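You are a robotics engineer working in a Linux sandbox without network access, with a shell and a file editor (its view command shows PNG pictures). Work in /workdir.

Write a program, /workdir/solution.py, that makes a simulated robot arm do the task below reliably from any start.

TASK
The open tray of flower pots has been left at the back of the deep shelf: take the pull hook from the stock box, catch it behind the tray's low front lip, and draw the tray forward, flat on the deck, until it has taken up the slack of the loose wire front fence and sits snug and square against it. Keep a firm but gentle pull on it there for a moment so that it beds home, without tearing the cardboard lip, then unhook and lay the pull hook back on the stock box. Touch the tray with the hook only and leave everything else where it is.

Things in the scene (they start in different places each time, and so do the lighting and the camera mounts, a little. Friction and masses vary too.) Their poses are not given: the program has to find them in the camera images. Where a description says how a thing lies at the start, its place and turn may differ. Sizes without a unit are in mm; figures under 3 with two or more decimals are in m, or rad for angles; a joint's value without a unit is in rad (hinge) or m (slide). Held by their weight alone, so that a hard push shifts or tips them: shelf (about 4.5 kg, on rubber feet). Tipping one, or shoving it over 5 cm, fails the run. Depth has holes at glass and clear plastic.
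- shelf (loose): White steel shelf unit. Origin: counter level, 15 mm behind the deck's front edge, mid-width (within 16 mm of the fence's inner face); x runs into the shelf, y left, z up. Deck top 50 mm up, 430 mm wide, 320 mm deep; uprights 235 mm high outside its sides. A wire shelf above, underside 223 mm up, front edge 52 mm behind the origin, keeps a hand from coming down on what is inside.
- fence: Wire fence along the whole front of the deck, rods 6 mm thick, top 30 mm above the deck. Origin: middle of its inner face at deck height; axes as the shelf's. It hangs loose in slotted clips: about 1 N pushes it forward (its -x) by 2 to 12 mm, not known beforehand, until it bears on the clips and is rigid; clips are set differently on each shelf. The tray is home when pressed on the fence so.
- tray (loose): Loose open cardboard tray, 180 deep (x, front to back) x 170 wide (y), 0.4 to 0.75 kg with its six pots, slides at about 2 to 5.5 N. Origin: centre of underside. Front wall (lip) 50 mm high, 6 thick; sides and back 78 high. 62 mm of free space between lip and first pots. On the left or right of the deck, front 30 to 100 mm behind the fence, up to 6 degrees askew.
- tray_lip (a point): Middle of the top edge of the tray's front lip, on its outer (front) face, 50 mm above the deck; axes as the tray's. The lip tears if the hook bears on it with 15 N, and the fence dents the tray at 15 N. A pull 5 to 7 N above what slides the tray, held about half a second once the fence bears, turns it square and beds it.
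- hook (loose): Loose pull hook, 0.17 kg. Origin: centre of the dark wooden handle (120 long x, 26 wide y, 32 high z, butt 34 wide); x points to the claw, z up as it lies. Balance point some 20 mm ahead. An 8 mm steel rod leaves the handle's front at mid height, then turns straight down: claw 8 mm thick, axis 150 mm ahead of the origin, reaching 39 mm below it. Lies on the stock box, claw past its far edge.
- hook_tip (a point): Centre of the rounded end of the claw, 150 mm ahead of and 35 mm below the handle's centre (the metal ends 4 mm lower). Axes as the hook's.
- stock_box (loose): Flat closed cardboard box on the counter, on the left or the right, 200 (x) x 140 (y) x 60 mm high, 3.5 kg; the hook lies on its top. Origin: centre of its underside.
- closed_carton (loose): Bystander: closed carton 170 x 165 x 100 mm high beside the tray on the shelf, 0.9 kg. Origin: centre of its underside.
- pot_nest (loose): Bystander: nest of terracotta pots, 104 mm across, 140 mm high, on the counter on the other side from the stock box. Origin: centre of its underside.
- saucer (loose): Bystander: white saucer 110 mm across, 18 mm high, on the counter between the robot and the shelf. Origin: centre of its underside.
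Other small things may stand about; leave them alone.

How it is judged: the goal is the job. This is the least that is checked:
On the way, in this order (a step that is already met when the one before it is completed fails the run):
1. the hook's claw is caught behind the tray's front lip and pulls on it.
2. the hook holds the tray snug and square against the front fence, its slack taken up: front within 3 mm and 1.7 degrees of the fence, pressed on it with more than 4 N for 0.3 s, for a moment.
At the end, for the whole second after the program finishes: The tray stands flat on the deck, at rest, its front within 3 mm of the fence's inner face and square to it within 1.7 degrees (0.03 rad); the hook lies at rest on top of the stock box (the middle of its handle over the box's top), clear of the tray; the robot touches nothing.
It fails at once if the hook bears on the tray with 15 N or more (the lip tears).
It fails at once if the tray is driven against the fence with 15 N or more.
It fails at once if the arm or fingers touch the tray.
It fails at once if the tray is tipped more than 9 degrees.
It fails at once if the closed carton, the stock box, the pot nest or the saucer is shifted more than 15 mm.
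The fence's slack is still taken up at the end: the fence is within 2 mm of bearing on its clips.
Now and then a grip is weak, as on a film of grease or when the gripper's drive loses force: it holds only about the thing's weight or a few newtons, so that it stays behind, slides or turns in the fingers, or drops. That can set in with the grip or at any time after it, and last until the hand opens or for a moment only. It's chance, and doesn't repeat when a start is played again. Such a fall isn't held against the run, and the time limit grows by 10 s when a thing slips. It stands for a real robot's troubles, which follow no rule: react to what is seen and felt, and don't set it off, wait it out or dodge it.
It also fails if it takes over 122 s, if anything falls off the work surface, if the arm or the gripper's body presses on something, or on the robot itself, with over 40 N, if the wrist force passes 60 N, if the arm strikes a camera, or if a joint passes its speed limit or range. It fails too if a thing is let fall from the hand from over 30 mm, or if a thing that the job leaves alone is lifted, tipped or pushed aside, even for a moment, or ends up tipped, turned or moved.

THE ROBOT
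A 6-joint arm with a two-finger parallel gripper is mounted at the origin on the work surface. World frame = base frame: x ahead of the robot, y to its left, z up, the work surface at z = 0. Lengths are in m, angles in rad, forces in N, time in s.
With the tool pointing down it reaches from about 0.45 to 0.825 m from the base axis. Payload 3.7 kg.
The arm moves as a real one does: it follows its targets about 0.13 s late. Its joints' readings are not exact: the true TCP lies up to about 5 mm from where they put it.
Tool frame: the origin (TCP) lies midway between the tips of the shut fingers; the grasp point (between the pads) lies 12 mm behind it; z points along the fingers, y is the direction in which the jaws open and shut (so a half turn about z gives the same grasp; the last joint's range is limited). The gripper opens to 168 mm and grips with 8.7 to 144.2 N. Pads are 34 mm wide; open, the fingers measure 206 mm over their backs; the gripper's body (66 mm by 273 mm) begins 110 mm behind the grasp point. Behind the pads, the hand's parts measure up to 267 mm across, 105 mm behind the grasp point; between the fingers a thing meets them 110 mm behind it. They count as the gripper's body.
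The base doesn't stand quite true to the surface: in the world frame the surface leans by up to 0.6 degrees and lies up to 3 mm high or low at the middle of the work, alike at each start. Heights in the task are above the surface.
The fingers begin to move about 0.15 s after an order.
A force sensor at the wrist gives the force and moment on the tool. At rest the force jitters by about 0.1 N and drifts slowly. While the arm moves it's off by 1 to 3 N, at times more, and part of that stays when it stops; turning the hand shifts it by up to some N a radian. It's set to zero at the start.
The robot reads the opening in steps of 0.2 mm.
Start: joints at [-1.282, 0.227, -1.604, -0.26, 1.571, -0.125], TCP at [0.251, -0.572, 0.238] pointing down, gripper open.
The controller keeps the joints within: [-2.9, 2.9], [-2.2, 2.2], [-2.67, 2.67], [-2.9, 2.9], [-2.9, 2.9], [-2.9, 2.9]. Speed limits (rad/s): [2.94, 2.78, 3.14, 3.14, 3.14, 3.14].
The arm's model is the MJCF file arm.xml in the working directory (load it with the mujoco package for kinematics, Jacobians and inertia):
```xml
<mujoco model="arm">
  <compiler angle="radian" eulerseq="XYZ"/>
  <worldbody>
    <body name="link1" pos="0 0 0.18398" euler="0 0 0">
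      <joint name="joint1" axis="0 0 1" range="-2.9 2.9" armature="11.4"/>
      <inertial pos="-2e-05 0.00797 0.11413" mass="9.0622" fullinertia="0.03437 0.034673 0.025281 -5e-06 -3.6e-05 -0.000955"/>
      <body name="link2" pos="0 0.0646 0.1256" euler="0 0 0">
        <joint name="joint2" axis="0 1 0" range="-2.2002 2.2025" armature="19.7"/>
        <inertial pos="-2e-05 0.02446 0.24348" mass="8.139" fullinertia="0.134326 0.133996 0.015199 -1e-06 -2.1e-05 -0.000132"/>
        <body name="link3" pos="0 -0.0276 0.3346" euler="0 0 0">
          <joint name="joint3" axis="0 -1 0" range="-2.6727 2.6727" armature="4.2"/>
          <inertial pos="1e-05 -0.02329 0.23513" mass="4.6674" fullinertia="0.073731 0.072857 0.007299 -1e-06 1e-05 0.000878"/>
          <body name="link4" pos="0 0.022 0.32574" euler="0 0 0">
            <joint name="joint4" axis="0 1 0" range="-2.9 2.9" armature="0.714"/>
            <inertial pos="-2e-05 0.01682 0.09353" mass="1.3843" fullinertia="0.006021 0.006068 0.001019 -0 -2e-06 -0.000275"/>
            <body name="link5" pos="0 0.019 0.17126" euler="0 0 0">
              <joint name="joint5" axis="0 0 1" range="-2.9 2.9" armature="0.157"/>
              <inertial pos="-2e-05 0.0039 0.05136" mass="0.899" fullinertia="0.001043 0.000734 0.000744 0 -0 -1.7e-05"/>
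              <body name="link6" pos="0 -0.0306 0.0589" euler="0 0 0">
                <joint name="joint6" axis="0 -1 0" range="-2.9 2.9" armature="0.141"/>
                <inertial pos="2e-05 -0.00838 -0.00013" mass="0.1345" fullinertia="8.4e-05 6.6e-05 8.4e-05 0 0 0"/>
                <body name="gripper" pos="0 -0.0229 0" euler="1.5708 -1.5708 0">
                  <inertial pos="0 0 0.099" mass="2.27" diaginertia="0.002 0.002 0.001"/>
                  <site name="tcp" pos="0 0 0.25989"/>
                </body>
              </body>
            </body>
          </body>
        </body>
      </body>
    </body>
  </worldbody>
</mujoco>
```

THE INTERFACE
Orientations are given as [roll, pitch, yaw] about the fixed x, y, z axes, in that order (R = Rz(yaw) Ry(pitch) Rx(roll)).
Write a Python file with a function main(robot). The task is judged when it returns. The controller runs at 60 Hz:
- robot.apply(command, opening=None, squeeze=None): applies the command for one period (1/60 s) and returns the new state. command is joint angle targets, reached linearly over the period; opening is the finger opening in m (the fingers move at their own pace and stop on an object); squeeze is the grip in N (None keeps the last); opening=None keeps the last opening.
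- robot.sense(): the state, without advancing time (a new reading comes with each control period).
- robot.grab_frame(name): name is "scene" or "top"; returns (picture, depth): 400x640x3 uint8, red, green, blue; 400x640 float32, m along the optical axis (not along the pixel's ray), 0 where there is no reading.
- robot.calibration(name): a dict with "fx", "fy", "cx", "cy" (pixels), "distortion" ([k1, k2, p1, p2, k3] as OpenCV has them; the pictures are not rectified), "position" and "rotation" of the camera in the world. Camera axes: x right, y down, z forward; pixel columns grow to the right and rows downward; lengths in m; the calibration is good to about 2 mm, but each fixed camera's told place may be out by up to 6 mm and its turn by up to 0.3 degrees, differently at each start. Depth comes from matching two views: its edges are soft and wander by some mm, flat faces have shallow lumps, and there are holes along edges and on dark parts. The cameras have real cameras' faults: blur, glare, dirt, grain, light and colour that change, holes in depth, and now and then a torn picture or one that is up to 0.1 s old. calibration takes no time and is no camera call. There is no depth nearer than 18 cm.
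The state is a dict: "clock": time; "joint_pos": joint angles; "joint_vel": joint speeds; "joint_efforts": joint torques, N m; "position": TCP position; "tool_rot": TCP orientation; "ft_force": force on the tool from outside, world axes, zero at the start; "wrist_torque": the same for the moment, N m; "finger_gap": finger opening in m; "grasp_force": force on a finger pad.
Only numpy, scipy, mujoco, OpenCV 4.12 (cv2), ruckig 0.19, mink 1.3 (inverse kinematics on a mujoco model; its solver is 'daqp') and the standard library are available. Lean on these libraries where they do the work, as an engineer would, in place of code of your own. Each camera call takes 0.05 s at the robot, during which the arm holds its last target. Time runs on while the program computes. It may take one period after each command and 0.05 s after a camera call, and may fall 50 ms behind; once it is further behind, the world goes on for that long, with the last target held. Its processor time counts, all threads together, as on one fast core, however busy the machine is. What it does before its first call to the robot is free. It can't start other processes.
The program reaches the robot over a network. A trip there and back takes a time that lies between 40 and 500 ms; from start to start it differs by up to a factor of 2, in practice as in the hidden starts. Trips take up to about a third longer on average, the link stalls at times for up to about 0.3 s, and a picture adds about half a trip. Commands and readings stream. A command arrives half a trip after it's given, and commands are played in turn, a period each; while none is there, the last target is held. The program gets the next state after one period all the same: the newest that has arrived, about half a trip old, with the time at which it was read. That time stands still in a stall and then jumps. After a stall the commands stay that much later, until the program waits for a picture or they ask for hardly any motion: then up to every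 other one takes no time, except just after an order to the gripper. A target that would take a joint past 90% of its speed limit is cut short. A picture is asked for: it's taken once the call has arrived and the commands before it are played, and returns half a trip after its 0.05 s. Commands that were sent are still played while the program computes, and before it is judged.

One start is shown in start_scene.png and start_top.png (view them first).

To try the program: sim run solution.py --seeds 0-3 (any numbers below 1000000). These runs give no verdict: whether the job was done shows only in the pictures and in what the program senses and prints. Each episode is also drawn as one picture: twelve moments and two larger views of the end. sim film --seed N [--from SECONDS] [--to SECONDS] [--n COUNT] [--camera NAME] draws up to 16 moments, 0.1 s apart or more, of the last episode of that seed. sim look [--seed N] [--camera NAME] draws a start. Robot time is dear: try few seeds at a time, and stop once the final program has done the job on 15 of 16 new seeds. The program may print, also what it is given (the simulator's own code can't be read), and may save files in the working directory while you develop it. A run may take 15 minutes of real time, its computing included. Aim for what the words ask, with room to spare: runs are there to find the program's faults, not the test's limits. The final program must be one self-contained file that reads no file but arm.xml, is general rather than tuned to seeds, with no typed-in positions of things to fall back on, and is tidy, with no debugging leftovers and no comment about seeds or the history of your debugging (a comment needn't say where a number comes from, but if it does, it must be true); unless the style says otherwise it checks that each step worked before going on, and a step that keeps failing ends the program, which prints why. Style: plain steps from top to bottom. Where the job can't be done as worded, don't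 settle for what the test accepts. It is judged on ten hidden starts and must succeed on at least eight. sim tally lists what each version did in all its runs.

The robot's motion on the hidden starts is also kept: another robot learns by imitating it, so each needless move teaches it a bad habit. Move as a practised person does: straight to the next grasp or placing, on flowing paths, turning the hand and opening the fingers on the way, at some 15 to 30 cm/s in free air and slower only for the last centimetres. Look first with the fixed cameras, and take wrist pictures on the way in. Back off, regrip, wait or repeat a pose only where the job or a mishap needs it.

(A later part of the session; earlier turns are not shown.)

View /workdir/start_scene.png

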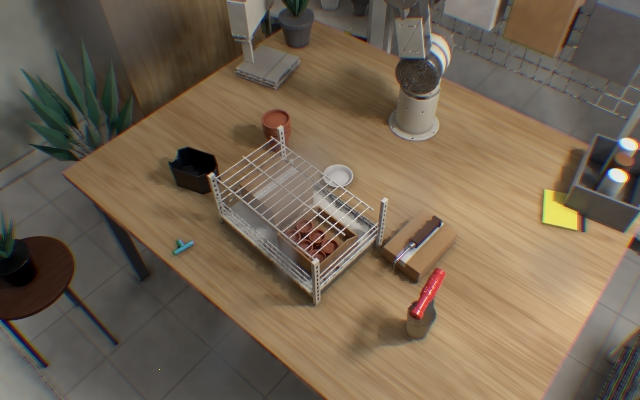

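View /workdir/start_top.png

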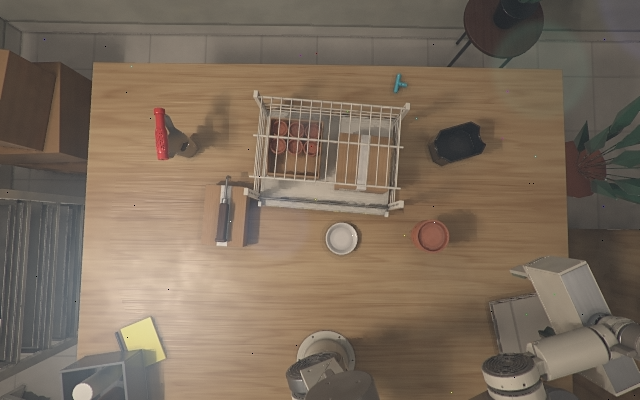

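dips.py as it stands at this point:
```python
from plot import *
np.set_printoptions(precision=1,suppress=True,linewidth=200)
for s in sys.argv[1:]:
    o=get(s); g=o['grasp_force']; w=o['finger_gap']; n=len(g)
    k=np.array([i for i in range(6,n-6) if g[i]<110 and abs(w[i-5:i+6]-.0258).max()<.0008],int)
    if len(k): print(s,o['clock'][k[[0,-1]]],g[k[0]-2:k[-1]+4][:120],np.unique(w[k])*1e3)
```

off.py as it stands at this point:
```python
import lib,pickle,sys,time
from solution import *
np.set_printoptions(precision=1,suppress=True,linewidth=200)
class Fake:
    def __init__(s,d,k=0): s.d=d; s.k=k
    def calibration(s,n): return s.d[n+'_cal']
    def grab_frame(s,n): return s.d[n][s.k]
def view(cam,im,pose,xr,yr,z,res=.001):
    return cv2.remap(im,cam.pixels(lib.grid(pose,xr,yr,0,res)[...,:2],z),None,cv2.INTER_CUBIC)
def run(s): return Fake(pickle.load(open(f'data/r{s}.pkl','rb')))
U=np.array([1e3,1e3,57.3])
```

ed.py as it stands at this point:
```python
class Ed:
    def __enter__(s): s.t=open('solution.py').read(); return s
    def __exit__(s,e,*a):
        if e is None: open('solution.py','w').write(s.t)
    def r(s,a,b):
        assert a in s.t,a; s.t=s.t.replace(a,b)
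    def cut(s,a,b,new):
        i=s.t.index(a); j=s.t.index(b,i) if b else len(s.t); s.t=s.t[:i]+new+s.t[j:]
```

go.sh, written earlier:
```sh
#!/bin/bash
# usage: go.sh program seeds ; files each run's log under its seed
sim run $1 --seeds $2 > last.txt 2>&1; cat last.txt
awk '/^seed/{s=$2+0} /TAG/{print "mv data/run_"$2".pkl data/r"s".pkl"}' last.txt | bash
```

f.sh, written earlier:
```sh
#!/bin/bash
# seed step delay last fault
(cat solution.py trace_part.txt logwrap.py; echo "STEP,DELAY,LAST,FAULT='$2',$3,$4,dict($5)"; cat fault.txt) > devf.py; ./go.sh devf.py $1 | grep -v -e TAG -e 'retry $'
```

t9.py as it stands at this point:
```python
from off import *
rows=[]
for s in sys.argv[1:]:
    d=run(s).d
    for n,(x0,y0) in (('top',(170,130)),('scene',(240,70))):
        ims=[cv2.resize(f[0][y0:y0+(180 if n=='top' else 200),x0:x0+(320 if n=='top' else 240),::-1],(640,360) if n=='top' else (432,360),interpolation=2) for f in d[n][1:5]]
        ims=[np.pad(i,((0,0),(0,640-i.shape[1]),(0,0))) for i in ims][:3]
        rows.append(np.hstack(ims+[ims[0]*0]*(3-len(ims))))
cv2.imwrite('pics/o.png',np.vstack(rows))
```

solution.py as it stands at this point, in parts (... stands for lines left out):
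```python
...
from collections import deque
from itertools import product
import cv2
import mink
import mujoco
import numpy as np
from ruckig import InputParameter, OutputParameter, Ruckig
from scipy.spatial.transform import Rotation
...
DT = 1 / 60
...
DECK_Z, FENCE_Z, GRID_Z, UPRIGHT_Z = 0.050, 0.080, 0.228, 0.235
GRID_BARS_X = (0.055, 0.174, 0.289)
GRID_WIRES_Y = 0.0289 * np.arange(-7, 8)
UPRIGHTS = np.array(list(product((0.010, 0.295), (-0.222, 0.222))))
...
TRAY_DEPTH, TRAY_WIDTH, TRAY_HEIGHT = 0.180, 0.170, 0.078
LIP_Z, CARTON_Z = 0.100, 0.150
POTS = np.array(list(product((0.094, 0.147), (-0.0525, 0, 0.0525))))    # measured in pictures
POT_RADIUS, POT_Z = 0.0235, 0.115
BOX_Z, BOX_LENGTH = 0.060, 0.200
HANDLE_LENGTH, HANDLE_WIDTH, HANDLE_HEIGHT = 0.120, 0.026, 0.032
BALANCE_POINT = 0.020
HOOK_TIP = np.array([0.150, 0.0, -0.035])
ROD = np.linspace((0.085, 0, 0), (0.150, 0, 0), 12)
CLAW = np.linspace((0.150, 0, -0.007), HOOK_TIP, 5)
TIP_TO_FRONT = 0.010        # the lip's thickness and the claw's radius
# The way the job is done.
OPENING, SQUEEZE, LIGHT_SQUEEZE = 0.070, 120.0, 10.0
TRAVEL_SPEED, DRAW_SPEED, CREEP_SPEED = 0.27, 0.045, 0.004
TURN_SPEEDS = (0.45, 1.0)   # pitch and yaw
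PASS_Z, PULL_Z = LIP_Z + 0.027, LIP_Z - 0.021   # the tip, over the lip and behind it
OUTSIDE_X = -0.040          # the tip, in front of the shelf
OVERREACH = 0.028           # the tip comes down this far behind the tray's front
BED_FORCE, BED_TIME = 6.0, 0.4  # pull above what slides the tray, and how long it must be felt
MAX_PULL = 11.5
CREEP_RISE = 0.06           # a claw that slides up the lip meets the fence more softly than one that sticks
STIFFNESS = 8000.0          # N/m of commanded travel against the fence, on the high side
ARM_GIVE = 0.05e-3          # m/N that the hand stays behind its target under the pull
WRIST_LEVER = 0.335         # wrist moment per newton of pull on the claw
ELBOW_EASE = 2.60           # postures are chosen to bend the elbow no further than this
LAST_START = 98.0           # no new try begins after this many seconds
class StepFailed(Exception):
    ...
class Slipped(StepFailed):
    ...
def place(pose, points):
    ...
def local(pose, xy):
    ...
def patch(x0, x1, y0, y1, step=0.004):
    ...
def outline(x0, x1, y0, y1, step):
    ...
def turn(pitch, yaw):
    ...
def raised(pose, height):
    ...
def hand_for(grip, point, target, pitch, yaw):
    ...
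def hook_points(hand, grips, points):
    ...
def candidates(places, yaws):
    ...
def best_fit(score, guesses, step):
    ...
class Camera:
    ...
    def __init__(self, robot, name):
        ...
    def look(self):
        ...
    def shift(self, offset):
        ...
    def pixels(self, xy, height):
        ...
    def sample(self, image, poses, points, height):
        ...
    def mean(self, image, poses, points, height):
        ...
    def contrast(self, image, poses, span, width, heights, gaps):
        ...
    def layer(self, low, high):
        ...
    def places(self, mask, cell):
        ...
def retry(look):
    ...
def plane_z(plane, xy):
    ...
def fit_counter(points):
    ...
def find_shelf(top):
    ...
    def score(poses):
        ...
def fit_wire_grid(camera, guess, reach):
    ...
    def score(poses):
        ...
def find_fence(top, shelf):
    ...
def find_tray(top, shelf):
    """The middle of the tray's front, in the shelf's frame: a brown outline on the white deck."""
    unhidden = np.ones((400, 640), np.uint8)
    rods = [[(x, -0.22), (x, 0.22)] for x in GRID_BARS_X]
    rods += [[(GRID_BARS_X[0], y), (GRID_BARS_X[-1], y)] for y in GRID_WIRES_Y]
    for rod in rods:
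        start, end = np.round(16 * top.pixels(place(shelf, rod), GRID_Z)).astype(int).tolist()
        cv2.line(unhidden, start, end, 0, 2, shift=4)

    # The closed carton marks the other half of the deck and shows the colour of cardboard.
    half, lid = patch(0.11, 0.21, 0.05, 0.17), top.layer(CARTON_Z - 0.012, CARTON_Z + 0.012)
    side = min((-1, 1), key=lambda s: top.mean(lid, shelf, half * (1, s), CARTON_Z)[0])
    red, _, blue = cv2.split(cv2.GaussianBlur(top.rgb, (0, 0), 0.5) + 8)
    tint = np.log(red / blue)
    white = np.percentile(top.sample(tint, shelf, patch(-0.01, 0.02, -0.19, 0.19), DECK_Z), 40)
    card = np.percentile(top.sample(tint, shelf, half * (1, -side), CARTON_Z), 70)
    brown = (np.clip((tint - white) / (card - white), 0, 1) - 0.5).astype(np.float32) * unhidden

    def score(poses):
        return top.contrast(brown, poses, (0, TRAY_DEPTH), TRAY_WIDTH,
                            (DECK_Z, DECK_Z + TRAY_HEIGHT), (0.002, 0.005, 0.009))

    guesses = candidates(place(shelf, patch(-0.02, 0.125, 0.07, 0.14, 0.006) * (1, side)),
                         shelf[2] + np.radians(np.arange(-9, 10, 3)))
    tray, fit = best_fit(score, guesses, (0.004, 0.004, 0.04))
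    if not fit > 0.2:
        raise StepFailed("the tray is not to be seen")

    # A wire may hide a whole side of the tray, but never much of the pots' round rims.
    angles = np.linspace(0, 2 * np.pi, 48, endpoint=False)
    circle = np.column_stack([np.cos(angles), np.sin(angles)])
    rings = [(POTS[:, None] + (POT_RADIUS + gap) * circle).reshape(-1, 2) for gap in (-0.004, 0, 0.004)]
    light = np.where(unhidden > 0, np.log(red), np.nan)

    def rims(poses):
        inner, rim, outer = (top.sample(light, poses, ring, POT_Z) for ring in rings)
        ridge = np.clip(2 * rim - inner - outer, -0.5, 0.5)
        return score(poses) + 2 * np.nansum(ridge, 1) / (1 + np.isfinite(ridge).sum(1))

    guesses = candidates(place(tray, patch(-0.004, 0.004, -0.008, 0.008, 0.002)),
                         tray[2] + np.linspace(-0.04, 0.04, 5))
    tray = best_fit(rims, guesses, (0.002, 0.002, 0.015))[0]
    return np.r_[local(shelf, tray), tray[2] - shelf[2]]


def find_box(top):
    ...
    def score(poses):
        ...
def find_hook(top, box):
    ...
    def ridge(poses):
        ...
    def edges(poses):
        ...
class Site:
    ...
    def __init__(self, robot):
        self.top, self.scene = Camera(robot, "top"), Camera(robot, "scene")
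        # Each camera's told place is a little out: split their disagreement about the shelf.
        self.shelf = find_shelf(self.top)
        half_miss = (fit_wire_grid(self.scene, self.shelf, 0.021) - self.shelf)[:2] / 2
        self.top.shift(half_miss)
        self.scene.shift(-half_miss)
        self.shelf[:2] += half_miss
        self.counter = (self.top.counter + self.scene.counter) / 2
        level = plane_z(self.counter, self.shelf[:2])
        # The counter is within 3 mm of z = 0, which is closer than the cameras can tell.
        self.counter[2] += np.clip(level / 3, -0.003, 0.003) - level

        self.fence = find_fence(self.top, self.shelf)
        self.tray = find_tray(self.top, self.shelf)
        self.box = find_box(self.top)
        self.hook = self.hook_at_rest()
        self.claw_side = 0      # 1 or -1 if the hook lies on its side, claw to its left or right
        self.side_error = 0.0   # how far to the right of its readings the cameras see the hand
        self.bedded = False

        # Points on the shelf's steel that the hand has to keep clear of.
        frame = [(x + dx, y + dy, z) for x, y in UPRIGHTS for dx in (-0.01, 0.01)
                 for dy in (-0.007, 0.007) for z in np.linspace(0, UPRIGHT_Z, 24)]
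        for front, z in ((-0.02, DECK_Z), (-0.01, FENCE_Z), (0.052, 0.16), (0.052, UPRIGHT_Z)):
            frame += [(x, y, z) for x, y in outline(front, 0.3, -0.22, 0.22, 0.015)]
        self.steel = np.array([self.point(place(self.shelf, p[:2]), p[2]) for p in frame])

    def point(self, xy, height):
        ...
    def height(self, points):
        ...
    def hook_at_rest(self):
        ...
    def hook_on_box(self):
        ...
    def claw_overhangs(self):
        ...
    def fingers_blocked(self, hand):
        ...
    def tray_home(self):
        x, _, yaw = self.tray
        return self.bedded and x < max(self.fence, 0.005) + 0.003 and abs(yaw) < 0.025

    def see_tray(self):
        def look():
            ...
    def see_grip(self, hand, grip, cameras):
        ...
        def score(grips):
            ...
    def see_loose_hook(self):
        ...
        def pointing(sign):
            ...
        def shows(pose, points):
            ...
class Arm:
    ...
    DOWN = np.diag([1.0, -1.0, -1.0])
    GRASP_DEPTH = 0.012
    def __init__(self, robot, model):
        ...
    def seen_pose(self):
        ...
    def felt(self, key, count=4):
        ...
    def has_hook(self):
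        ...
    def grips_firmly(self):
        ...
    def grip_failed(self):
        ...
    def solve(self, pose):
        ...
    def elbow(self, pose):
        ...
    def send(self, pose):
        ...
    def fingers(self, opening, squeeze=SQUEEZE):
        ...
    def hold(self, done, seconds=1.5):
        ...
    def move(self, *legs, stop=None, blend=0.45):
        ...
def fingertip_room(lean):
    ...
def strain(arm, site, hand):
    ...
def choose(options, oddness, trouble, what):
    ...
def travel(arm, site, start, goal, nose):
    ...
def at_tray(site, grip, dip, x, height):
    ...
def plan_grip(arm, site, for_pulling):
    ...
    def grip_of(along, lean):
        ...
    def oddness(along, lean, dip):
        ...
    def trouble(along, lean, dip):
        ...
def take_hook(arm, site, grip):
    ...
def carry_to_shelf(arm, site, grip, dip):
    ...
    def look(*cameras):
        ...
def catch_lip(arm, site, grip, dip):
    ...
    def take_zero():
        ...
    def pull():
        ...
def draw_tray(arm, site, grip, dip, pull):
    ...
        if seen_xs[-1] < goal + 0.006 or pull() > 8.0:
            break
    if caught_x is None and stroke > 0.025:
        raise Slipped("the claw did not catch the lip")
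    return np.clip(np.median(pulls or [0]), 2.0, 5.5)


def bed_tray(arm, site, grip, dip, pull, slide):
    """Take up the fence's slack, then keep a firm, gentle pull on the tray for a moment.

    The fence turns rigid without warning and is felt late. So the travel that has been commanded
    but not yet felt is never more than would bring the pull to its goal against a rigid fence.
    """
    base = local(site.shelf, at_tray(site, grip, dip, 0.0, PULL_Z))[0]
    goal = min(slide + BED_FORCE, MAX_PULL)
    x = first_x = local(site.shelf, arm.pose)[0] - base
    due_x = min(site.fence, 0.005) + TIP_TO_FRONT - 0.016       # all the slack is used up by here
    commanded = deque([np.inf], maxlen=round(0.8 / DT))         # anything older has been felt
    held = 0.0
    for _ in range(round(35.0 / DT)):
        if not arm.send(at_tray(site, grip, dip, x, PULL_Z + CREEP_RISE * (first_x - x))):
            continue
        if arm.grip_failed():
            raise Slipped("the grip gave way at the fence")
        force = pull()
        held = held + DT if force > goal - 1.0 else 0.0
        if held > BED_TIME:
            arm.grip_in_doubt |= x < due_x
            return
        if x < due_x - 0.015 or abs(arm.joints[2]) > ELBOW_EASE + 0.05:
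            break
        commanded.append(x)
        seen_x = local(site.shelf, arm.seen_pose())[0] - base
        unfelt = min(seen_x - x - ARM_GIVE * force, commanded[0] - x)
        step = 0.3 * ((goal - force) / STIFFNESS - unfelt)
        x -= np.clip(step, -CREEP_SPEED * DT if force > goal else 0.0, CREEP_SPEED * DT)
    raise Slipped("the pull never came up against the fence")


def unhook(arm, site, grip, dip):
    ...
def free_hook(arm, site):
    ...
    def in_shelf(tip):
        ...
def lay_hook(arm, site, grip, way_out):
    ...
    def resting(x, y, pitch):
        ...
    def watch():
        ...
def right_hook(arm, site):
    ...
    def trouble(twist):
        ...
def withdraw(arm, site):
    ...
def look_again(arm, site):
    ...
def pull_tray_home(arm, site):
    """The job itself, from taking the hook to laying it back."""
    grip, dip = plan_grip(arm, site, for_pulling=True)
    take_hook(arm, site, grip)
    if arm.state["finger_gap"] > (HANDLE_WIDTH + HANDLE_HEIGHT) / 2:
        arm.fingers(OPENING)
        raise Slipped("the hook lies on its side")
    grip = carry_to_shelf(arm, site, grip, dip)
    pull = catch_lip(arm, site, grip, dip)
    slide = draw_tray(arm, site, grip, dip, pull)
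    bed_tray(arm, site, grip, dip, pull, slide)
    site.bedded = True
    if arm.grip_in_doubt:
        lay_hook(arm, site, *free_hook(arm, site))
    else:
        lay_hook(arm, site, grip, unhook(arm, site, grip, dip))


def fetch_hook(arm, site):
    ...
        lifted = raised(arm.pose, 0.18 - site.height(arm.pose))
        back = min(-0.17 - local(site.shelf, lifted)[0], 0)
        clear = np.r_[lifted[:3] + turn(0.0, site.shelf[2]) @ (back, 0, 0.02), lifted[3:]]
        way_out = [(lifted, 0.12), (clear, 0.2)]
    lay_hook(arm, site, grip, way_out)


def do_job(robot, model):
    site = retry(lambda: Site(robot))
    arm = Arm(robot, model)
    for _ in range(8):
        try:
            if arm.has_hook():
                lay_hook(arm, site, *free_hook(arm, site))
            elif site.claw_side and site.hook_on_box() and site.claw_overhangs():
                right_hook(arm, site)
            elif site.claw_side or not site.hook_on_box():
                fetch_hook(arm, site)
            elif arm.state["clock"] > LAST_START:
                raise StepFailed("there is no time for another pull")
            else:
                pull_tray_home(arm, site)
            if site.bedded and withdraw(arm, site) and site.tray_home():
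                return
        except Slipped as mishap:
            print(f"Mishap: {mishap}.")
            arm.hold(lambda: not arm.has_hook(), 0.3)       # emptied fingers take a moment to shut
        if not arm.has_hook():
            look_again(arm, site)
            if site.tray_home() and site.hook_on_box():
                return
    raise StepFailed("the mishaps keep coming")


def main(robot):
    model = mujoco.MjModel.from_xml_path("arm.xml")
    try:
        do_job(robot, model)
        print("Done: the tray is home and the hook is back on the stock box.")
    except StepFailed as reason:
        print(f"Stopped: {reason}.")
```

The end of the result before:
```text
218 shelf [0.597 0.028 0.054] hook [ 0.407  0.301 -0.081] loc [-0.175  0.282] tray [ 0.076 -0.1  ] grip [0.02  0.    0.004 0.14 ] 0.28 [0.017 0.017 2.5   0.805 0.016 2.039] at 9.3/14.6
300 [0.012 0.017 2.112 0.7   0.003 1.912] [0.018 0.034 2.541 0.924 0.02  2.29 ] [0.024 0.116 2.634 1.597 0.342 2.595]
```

```bash
cd /workdir; cat solution.py trace_part.txt logwrap.py > dev.py; ./go.sh dev.py 30-33 | grep -v -e TAG -e drawn -e 'retry $'; python dips.py 30 31 32 33 | cut -c1-120; sed -i "s/    if _F\['on'\]: st\['grasp_force'\]=SQUEEZE//" fault.txt; ./f.sh 34 catch_lip 1.0 99 squeeze=8.7; ./f.sh 35 lay_hook 1.8 0.2 opening=0.03
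```

```text
seed 30: ran (25.85 s, 0.29 s of it while the program computed)
  peaks (forces smoothed over 0.04 s; joint_speed as a share of its limit): {'wrist_N': 8.41, 'joint_speed': 0.25}
  printed:
      0.8 retry shelf [ 0.5345 -0.0859  0.02  ] tray [ 0.0848  0.1166 -0.076 ] fence 0.0015 hook [ 0.3779 -0.4561  0.0769  0.     -0.0075]
      0.8 plan_grip (array([0.02  , 0.    , 0.0043, 0.14  ]), np.float64(0.24500000000000002))
          grip 1 [0.0193 0.     0.0045 0.135 ] tip [0.001  0.     0.0002]
     11.3 draw_tray 2.00
     17.9 bed_tray pull 7.11 front -0.0035
     22.4 lay_hook h 0.0814 elbow -2.39
     23.8 withdraw True tray [-0.0013  0.1149 -0.0031]
    Done: the tray is home and the hook is back on the stock box.
seed 31: ran (38.11 s, 0.42 s of it while the program computed)
  peaks (forces smoothed over 0.04 s; joint_speed as a share of its limit): {'wrist_N': 18.77, 'joint_speed': 0.27}
  printed:
      1.1 retry shelf [ 0.5919 -0.0516 -0.005 ] tray [ 0.0945 -0.1062 -0.0628] fence 0.0075 hook [0.4385 0.3755 0.0741 0.     0.015 ]
      1.1 plan_grip (array([0.02  , 0.    , 0.0053, 0.21  ]), np.float64(0.24500000000000002))
    Mishap: the grip gave way while the hook was carried.
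     10.1 look_again tray [ 0.0945 -0.1065 -0.0597] hook [0.438  0.3744 0.0741 0.     0.02  ] in box [-0.0193  0.0088] side 0
     10.1 plan_grip (array([0.02  , 0.    , 0.0053, 0.21  ]), np.float64(0.24500000000000002))
          grip 1 [0.0145 0.     0.0053 0.23  ] tip [ 0.0039 -0.     -0.0037]
     21.4 draw_tray 2.26
     28.0 bed_tray pull 8.22 front -0.0024
          grip 2 [ 0.0108 -0.001   0.0053  0.265 ] tip [ 0.0048  0.001  -0.009 ]
     30.1 free_hook (array([ 0.0108, -0.001 ,  0.0053,  0.265 ]), [(array([ 0.4302, -0.1573,  0.2016,  0.035 , -0.005 ]), 0.12)])
     34.3 lay_hook h 0.0830 elbow -2.52
     35.7 withdraw True tray [ 0.0029 -0.1068 -0.0062]
    Done: the tray is home and the hook is back on the stock box.
seed 32: ran (26.74 s, 0.31 s of it while the program computed)
  peaks (forces smoothed over 0.04 s; joint_speed as a share of its limit): {'wrist_N': 8.15, 'joint_speed': 0.32}
  printed:
      1.0 retry shelf [ 0.519   0.0135 -0.0325] tray [0.0452 0.0943 0.0324] fence 0.0055 hook [0.4018 0.3864 0.0749 0.     0.0647]
      1.0 plan_grip (array([0.02  , 0.    , 0.0053, 0.21  ]), np.float64(0.21000000000000002))
          grip 1 [ 0.02   -0.005   0.0053  0.21  ] tip [0.0002 0.005  0.    ]
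     12.2 draw_tray 2.00
     19.5 bed_tray pull 7.32 front -0.0058
     23.2 lay_hook h 0.0823 elbow -2.55
     24.5 withdraw True tray [-0.0009  0.0934  0.0088]
    Done: the tray is home and the hook is back on the stock box.
seed 33: ran (28.84 s, 0.34 s of it while the program computed)
  peaks (forces smoothed over 0.04 s; joint_speed as a share of its limit): {'wrist_N': 8.55, 'joint_speed': 0.33}
  printed:
      0.8 retry shelf [ 0.5426 -0.0816 -0.0461] tray [ 0.0552 -0.1109  0.0119] fence 0.0155 hook [0.4652 0.2768 0.0754 0.     0.1847]
      0.8 plan_grip (array([0.02  , 0.    , 0.0053, 0.21  ]), np.float64(0.24500000000000002))
          grip 1 [ 0.0185 -0.0115  0.0052  0.225 ] tip [ 0.0009  0.0115 -0.0021]
     12.5 draw_tray 2.00
     21.1 bed_tray pull 7.69 front 0.0001
     25.6 lay_hook h 0.0823 elbow -2.58
     26.8 withdraw True tray [ 0.0026 -0.1112  0.0031]
    Done: the tray is home and the hook is back on the stock box.
4 run
30 [21.6 22.3] [120.  120.   10.1  10.   10.   10.   10.   10.   10.   10.   10.   10.   10.   10.   10.   10.   10.   1
  10.   10.   10.   10.   10.   10.   10.   10.   10.   10.   10.   10.   10. ] [26.]
31 [ 6.8 34.2] [119.9 120.   67.4  37.9  21.9  16.   13.7  12.7  12.3  12.   11.9  11.9  11.9  11.9  11.8  11.8  11.8  1
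  11.8  11.8  11.8  11.8  11.8  11.7  11.1   0.    0.    0.    0.    0.    0.    0.    0.    0.    0.    0.    0.    0. 
   0.    0.    0.    0.    0.    0.    0.    0.    0.    0.    0.    0.    0.    0.    0.    0.    0.    0.    0.    0. 
   0.    0.    0.    0.    0.    0.    0.    0.    0.    0.    0.    0.    0.    0.    0.    0.    0.    0.    0.    0. 
32 [22.4 23.1] [120. 120.  10.  10.  10.  10.  10.  10.  10.  10.  10.  10.  10.  10.  10.  10.  10.  10.  10.  10.  10.
  10.  10.  10.  10.  10.  10.] [26.]
33 [24.8 25.4] [120. 120.   9.  10.  10.  10.  10.  10.  10.  10.  10.  10.  10.  10.  10.  10.  10.  10.  10.  10.  10.
  10.  10.  10.  10.  10.  10.  10.] [26.]
seed 34: ran (44.01 s, 0.39 s of it while the program computed)
  peaks (forces smoothed over 0.04 s; joint_speed as a share of its limit): {'wrist_N': 8.42, 'joint_speed': 0.31}
  printed:
      0.7 retry shelf [0.5344 0.0341 0.025 ] tray [0.0299 0.1181 0.0711] fence 0.0030 hook [0.378  0.3637 0.0727 0.     0.005 ]
      0.7 plan_grip (array([0.02  , 0.    , 0.0043, 0.14  ]), np.float64(0.21000000000000002))
          grip 1 [0.0193 0.0035 0.0045 0.16  ] tip [-0.0006 -0.0035 -0.0028]
          FAULT 9.1333
    Mishap: the grip gave way as the tray was drawn.
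          true grip 8.685866296291351 0.02604
          grip 2 [0.0153 0.0025 0.0045 0.14  ] tip [ 0.0047 -0.0024 -0.0012]
     11.8 free_hook (array([0.0153, 0.0025, 0.0045, 0.14  ]), [(array([0.3678, 0.1516, 0.1938, 0.07  , 0.025 ]), 0.12)])
     15.2 lay_hook h 0.0818 elbow -2.53
     17.9 look_again tray [0.0299 0.1181 0.0711] hook [0.3854 0.3493 0.0729 0.     0.0872] in box [-0.019  -0.0043] side 0
     17.9 plan_grip (array([0.02  , 0.    , 0.0043, 0.14  ]), np.float64(0.21000000000000002))
          grip 1 [0.013  0.     0.0045 0.045 ] tip [0.0126 0.0003 0.0105]
          grip 2 [0.0163 0.0035 0.0045 0.1   ] tip [ 0.0063 -0.0033  0.0039]
     25.7 draw_tray 2.00
     37.5 bed_tray pull 8.21 front -0.0048
     40.8 lay_hook h 0.0818 elbow -2.53
     42.0 withdraw True tray [-0.0033  0.0974  0.0081]
    Done: the tray is home and the hook is back on the stock box.
seed 34 drawn, picture: /workdir/pics/film_46_34.png
1 run
seed 35: ran (34.63 s, 0.4 s of it while the program computed)
  peaks (forces smoothed over 0.04 s; joint_speed as a share of its limit): {'wrist_N': 8.69, 'joint_speed': 0.32}
  printed:
      0.7 retry shelf [0.5491 0.1007 0.0811] tray [0.0502 0.0902 0.0753] fence 0.0110 hook [ 0.4631 -0.2692  0.08    0.      0.0225]
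      0.7 plan_grip (array([0.02  , 0.    , 0.0053, 0.21  ]), np.float64(0.21000000000000002))
          grip 1 [0.026  0.     0.0053 0.15  ] tip [-0.0021 -0.0002  0.0082]
     10.2 draw_tray 2.00
     18.8 bed_tray pull 7.32 front -0.0007
          FAULT 20.6417
          true grip 0.0 0.0034720000000000003
    Mishap: the hook fell on the way to the stock box.
     24.5 look_again tray [-0.002   0.0897 -0.0025] hook [ 0.3723 -0.0504  0.0241 -0.0882 -0.0052] in box [-0.1302  0.2062] side 0
     24.5 plan_grip (array([ 0.02  ,  0.    ,  0.0032, -0.1582]), 0.21)
     31.4 lay_hook h 0.0815 elbow -2.58
     32.6 withdraw True tray [-0.0022  0.0895 -0.0006]
    Done: the tray is home and the hook is back on the stock box.
seed 35 drawn, picture: /workdir/pics/film_47_35.png
1 run
```

```bash
cd /workdir; cat > t12.py <<'E'
from off import *
def prof(f,ev,arg):
    global L
    if ev=='return' and f.f_code.co_name=='find_tray': L=dict(f.f_locals)
r=run(34); S=Site(r); out=[]; xr,yr=(-.04,.26),(-.02,.26)
for k in (0,-1):
    r.k=k; S.top.look(); sys.setprofile(prof); t=find_tray(S.top,S.shelf); sys.setprofile(None); print(t*U,L['fit'],L['white'],L['card'])
    P=candidates(place(S.shelf,patch(t[0],t[0],.088,.124,.002)),[S.shelf[2]+t[2]]); print(L['score'](P)*100,'\n',L['rims'](P)*100)
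    out.append(np.vstack([lib.ticks(view(S.top,im,S.shelf,xr,yr,.1,.0005),xr,yr,.0005) for im in (S.top.rgb,np.dstack([L['brown']*255+128]*3))]))
cv2.imwrite('pics/o.png',np.hstack(out))
E
python t12.py; python plot.py 31 34:24:39
```

View /workdir/pics/o.png

View /workdir/pics/p.png

```text
[ 29.9 118.1   4.1] 0.42265317 0.27265924 0.6880086
[30.9 35.9 40.8 43.9 44.6 41.7 35.9 29.8 27.  26.4 26.5 29.1 35.2 40.3 41.3 39.5 36.7 32.6 27. ] 
 [19.9 28.1 33.8 36.4 43.5 61.8 75.5 61.1 32.4 10.1  6.5 13.2 25.1 28.5 31.5 36.8 34.4 27.5 14.1]
[-3.2 97.6  0.4] 0.5122165 0.2884655 0.6894648
[29.3 33.5 36.3 40.4 42.  39.8 37.  36.9 34.2 26.7 22.2 19.3 16.8 15.1 23.  28.8 32.6 33.5 35.1] 
 [27.6 37.9 41.8 53.8 82.7 97.6 75.4 43.  27.4 19.3  8.   5.   7.9  9.6 18.6 25.4 28.4 29.1 31. ]
```

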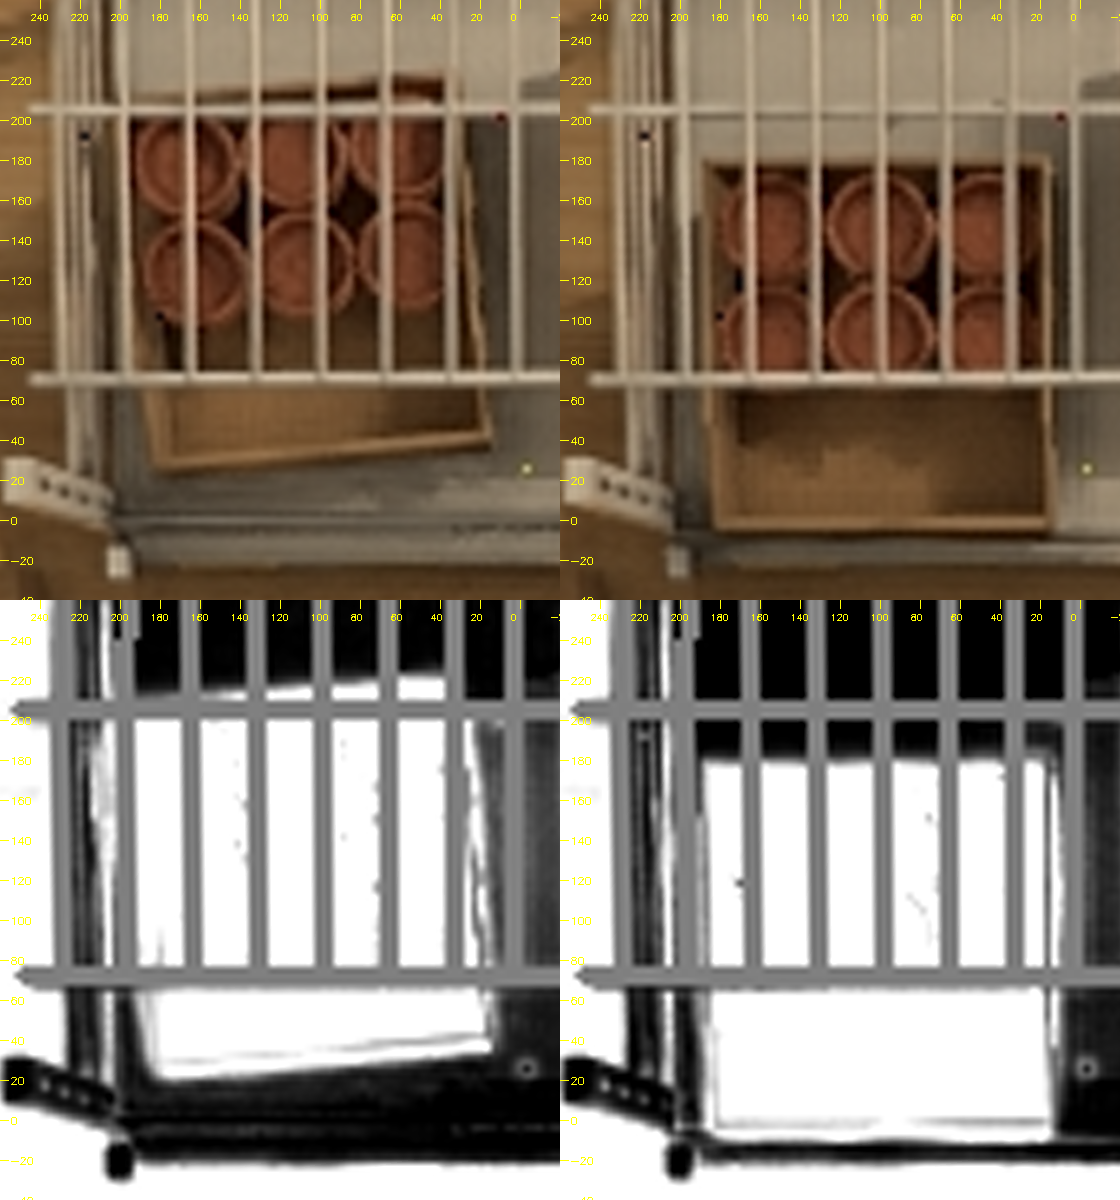

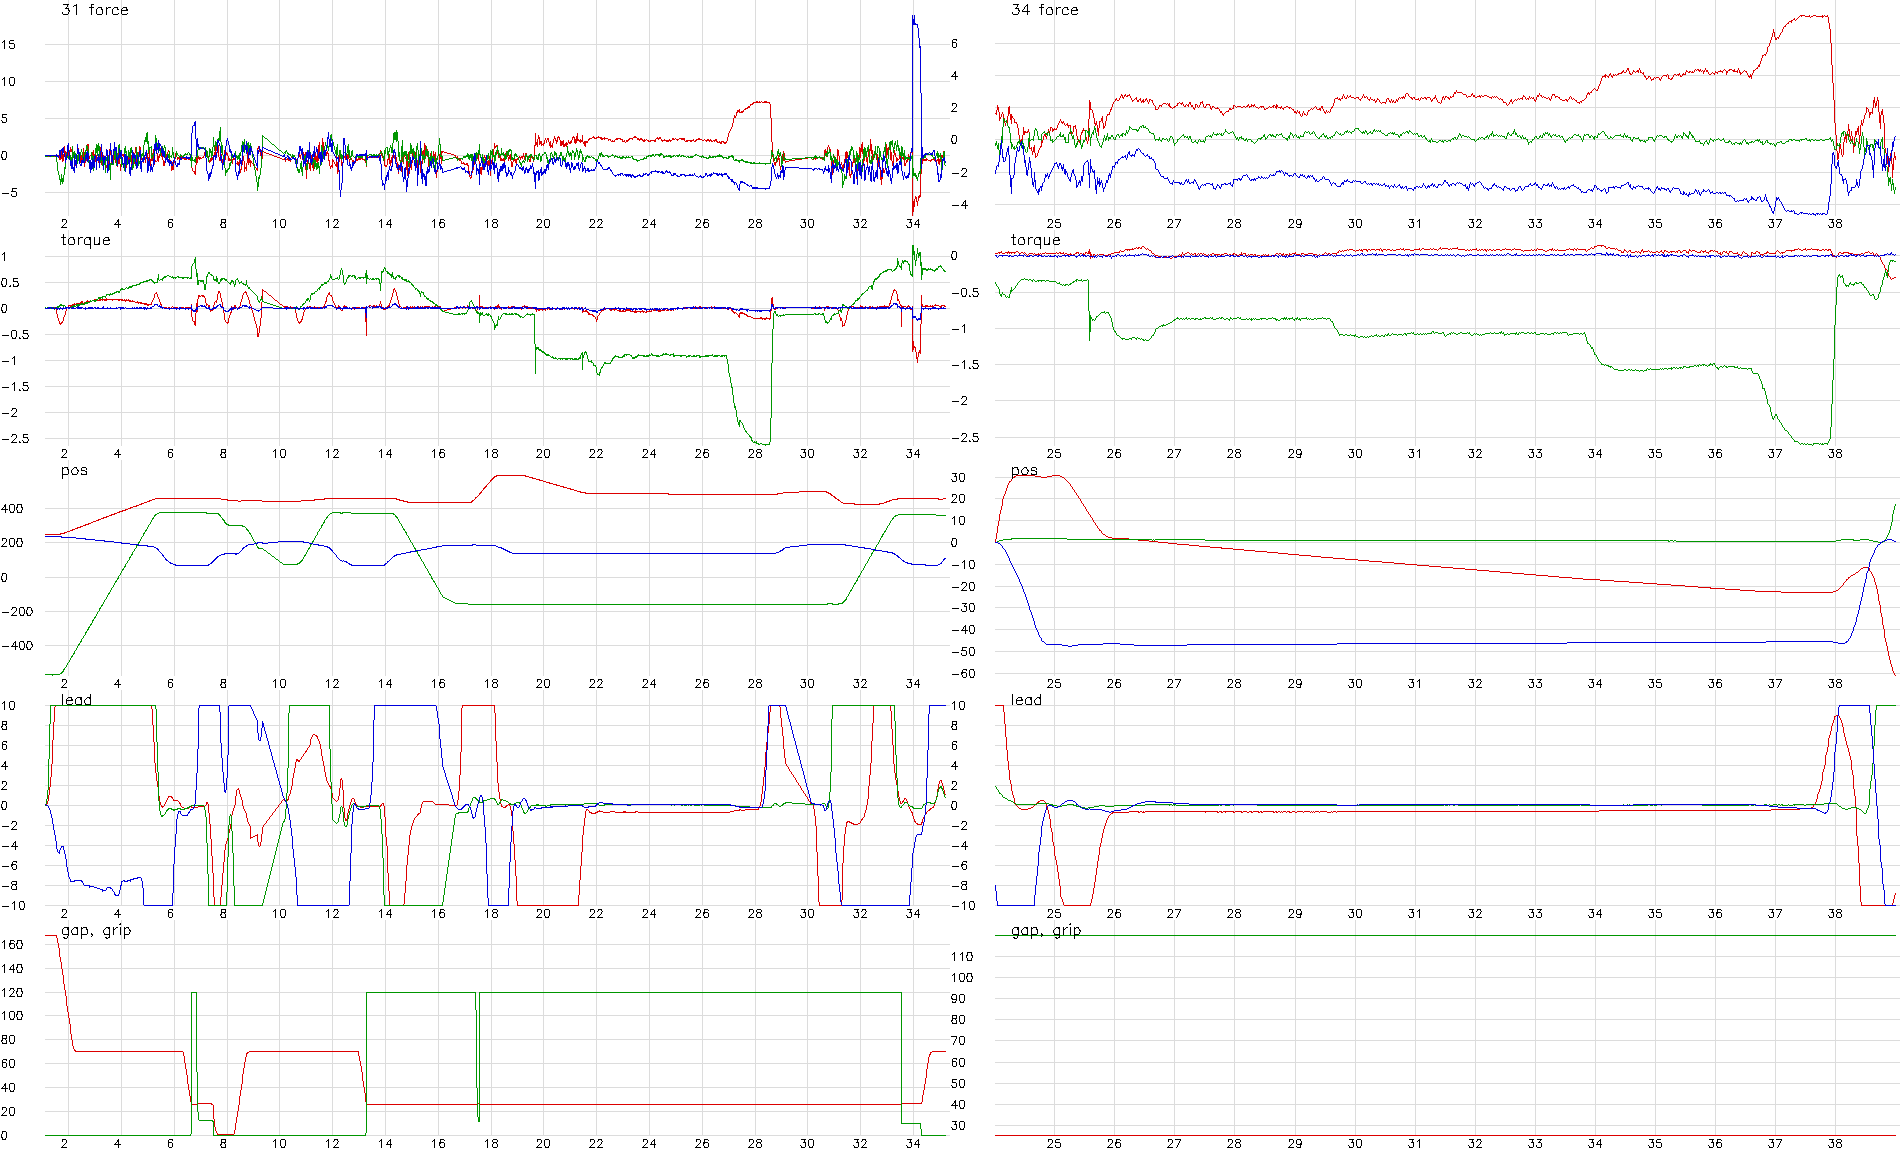

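```bash
cd /workdir; python - <<'E'
from ed import Ed
with Ed() as e:
    e.r('''    guesses = candidates(place(tray, patch(-0.004, 0.004, -0.008, 0.008, 0.002)),
''','''    x = local(shelf, tray)[0]
    guesses = candidates(place(shelf, patch(x - 0.005, x + 0.005, 0.07, 0.14, 0.0025) * (1, side)),
''')
    e.r("BED_TIME = 6.0, 0.4","BED_TIME = 6.5, 0.4")
    e.r('''def do_job(robot, model):
    site = retry(lambda: Site(robot))
    arm = Arm(robot, model)
''','''def do_job(arm, site):
    """Pull the tray home; after a mishap, first get the hook back on the box, claw down."""
''')
    e.r('''        do_job(robot, model)
        print("Done: the tray is home and the hook is back on the stock box.")
''','''        site = retry(lambda: Site(robot))
        do_job(Arm(robot, model), site)
        print(f"Done: the tray was bedded with {site.bed_pull:.1f} N and stands at shelf x = "
              f"{1000 * site.tray[0]:.1f} mm, {abs(np.degrees(site.tray[2])):.1f} degrees off square; "
              "the hook is back on the stock box.")
''')
    e.r("        self.bedded = False\n","        self.bed_pull = 0.0     # the pull that bedded the tray, once that is done\n")
    e.r("return self.bedded and x","return self.bed_pull > 0 and x")
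    e.r("    bed_tray(arm, site, grip, dip, pull, slide)\n    site.bedded = True\n","    site.bed_pull = bed_tray(arm, site, grip, dip, pull, slide)\n")
    e.r("if site.bedded and","if site.bed_pull > 0 and")
    e.r("x < due_x\n            return\n","x < due_x\n            return force\n")
    e.r("against a rigid fence.\n","against a rigid fence.\n    Returns the pull that was held.\n")
E
cat > t13.py <<'E'
from off import *
for s in list(range(27))+list(range(30,36)):
    r=run(s); t=time.process_time(); S=Site(r); t=time.process_time()-t; a=S.tray*U; r.k=-1; S.see_tray(); b=S.tray*U
    sh=fit_wire_grid(S.top,S.shelf,.009)
    print(s,a,b,'dy %.1f'%(b-a)[1],'fence %.1f -> %.1f'%(S.fence*1e3,find_fence(S.top,S.shelf)*1e3),'shelf moved',(sh-S.shelf)*U,'%.2f'%t)
E
OMP_NUM_THREADS=1 python t13.py; grep -n "bedded\|dbg\|prof\b" solution.py; python -m pyflakes solution.py 2>&1 | head -3
```

```text
0 [  72.  -109.8    2.4] [   1.5 -111.3    0. ] dy -1.5 fence 9.5 -> 3.0 shelf moved [-0.2  0.5 -0.1] 0.40
1 [  38.6 -109.1   -1.3] [   4.  -110.5   -0. ] dy -1.4 fence 13.5 -> 6.5 shelf moved [0. 0. 0.] 0.37
2 [ 59.4 -98.9  -5.6] [  -2.5 -100.8   -0.3] dy -1.9 fence 0.5 -> -2.0 shelf moved [ 0.   0.  -0.1] 0.36
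3 [  42.9 -104.5   -4.1] [   1.4 -106.     0.1] dy -1.5 fence 4.0 -> 2.5 shelf moved [0. 0. 0.] 0.37
4 [  88.2 -104.2   -3.7] [  -2.1 -105.    -0.1] dy -0.8 fence 0.0 -> 2.0 shelf moved [-0.2  0.3  0. ] 0.37
5 [ 52.5 109.5  -4.8] [ -3.2 110.   -0.1] dy 0.5 fence 7.5 -> -1.0 shelf moved [0. 0. 0.] 0.33
6 [ 73.7 110.3  -2.1] [  0.3 108.2   0.4] dy -2.0 fence 11.5 -> 3.0 shelf moved [-0.2  0.3 -0.1] 0.34
7 [  84.7 -116.5    3.8] [   0.2 -117.5    0.1] dy -1.0 fence 4.0 -> -4.0 shelf moved [0.2 0.  0.1] 0.36
8 [ 65.6 102.7  -1.3] [  0.2 103.7  -0.5] dy 1.0 fence 13.0 -> 16.0 shelf moved [-0.2  0.3 -0.1] 0.34
9 [67.8 95.2  5. ] [-2.7 94.4  0.3] dy -0.8 fence 4.0 -> -2.0 shelf moved [ 0.  -0.3  0.1] 0.33
10 [  57.7 -110.     3.8] [   2.1 -111.1   -0. ] dy -1.0 fence 8.0 -> 3.0 shelf moved [ 0.   0.3 -0.1] 0.36
11 [53.8 99.2 -4.6] [-2.9 98.  -0.1] dy -1.2 fence 10.0 -> 0.5 shelf moved [-0.2  0.   0. ] 0.35
12 [ 42.3 -93.3  -5. ] [ -2.1 -93.7  -0.5] dy -0.4 fence 5.5 -> -2.0 shelf moved [0. 0. 0.] 0.34
13 [ 74.1 -98.8  -5.5] [ -1.8 -99.5  -0.3] dy -0.7 fence 2.5 -> 0.0 shelf moved [0. 0. 0.] 0.36
14 [ 66.7 101.6   2.7] [ -3.7 100.1   0.3] dy -1.5 fence 4.0 -> -10.0 shelf moved [ 0.   0.3 -0.1] 0.38
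15 [ 73.2 102.4  -2.1] [ 2.3 98.9  0.7] dy -3.5 fence 2.0 -> 0.5 shelf moved [0. 0. 0.] 0.35
16 [  38.  -114.5    4.1] [   0.6 -114.5    0.2] dy -0.0 fence 1.5 -> 0.0 shelf moved [0. 0. 0.] 0.38
17 [51.5 97.2  1.5] [ 3.1 96.5  0. ] dy -0.7 fence 10.5 -> 6.0 shelf moved [0.  0.  0.1] 0.34
18 [76.8 98.2  1.4] [ 0.7 98.4  0.1] dy 0.2 fence 10.5 -> 3.5 shelf moved [-0.3  0.   0. ] 0.37
19 [ 35.7 103.5   0.2] [  1.8 102.7   0.3] dy -0.8 fence 9.0 -> 3.0 shelf moved [0. 0. 0.] 0.33
20 [38.7 88.5  5.6] [35.6 88.7  5.3] dy 0.3 fence 6.0 -> 4.5 shelf moved [0. 0. 0.] 0.35
21 [ 52.  109.9  -4.3] [ -2.9 108.9   0.2] dy -1.0 fence 4.0 -> -5.0 shelf moved [ 0.   0.  -0.1] 0.36
22 [71.1 92.5  4.5] [-0.4 94.3 -0.4] dy 1.7 fence 3.5 -> -6.5 shelf moved [ 0.  -0.3  0. ] 0.35
23 [  64.  -101.2   -3. ] [  2.1 -98.1  -0.6] dy 3.1 fence 8.5 -> -1.5 shelf moved [0.2 0.  0. ] 0.36
24 [  83.  -103.    -3.9] [  -0.4 -101.     0.6] dy 2.0 fence 8.0 -> 0.0 shelf moved [-0.2  0.   0.1] 0.32
25 [  27.3 -118.2    3.3] [  -1.9 -117.5   -0.1] dy 0.7 fence -3.0 -> -10.5 shelf moved [0. 0. 0.] 0.35
26 [ 86.1 110.8  -3.8] [ -1.6 111.5  -0.3] dy 0.7 fence 8.5 -> 12.5 shelf moved [0. 0. 0.] 0.35
30 [ 84.7 116.7  -4.5] [ -1.3 114.7  -0.3] dy -2.0 fence 1.5 -> -1.0 shelf moved [ 0.   0.  -0.1] 0.33
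31 [  94.6 -106.7   -3.4] [   2.9 -106.5   -0.3] dy 0.2 fence 7.5 -> 7.0 shelf moved [0. 0. 0.] 0.38
32 [45.3 94.3  1.9] [-0.9 93.8  0.3] dy -0.5 fence 5.5 -> 1.0 shelf moved [0. 0. 0.] 0.36
33 [  55.1 -111.     0.8] [   2.6 -110.7   -0. ] dy 0.3 fence 15.5 -> 4.5 shelf moved [ 0.   0.3 -0.1] 0.36
34 [32.4 99.3  4.5] [-3.2 97.8  0.3] dy -1.5 fence 3.0 -> -3.0 shelf moved [0. 0. 0.] 0.37
35 [50.2 90.   4.4] [-2.2 88.9  0.3] dy -1.1 fence 11.0 -> 1.0 shelf moved [0. 0. 0.] 0.38
389:        self.bed_pull = 0.0     # the pull that bedded the tray, once that is done
1034:        print(f"Done: the tray was bedded with {site.bed_pull:.1f} N and stands at shelf x = "
```

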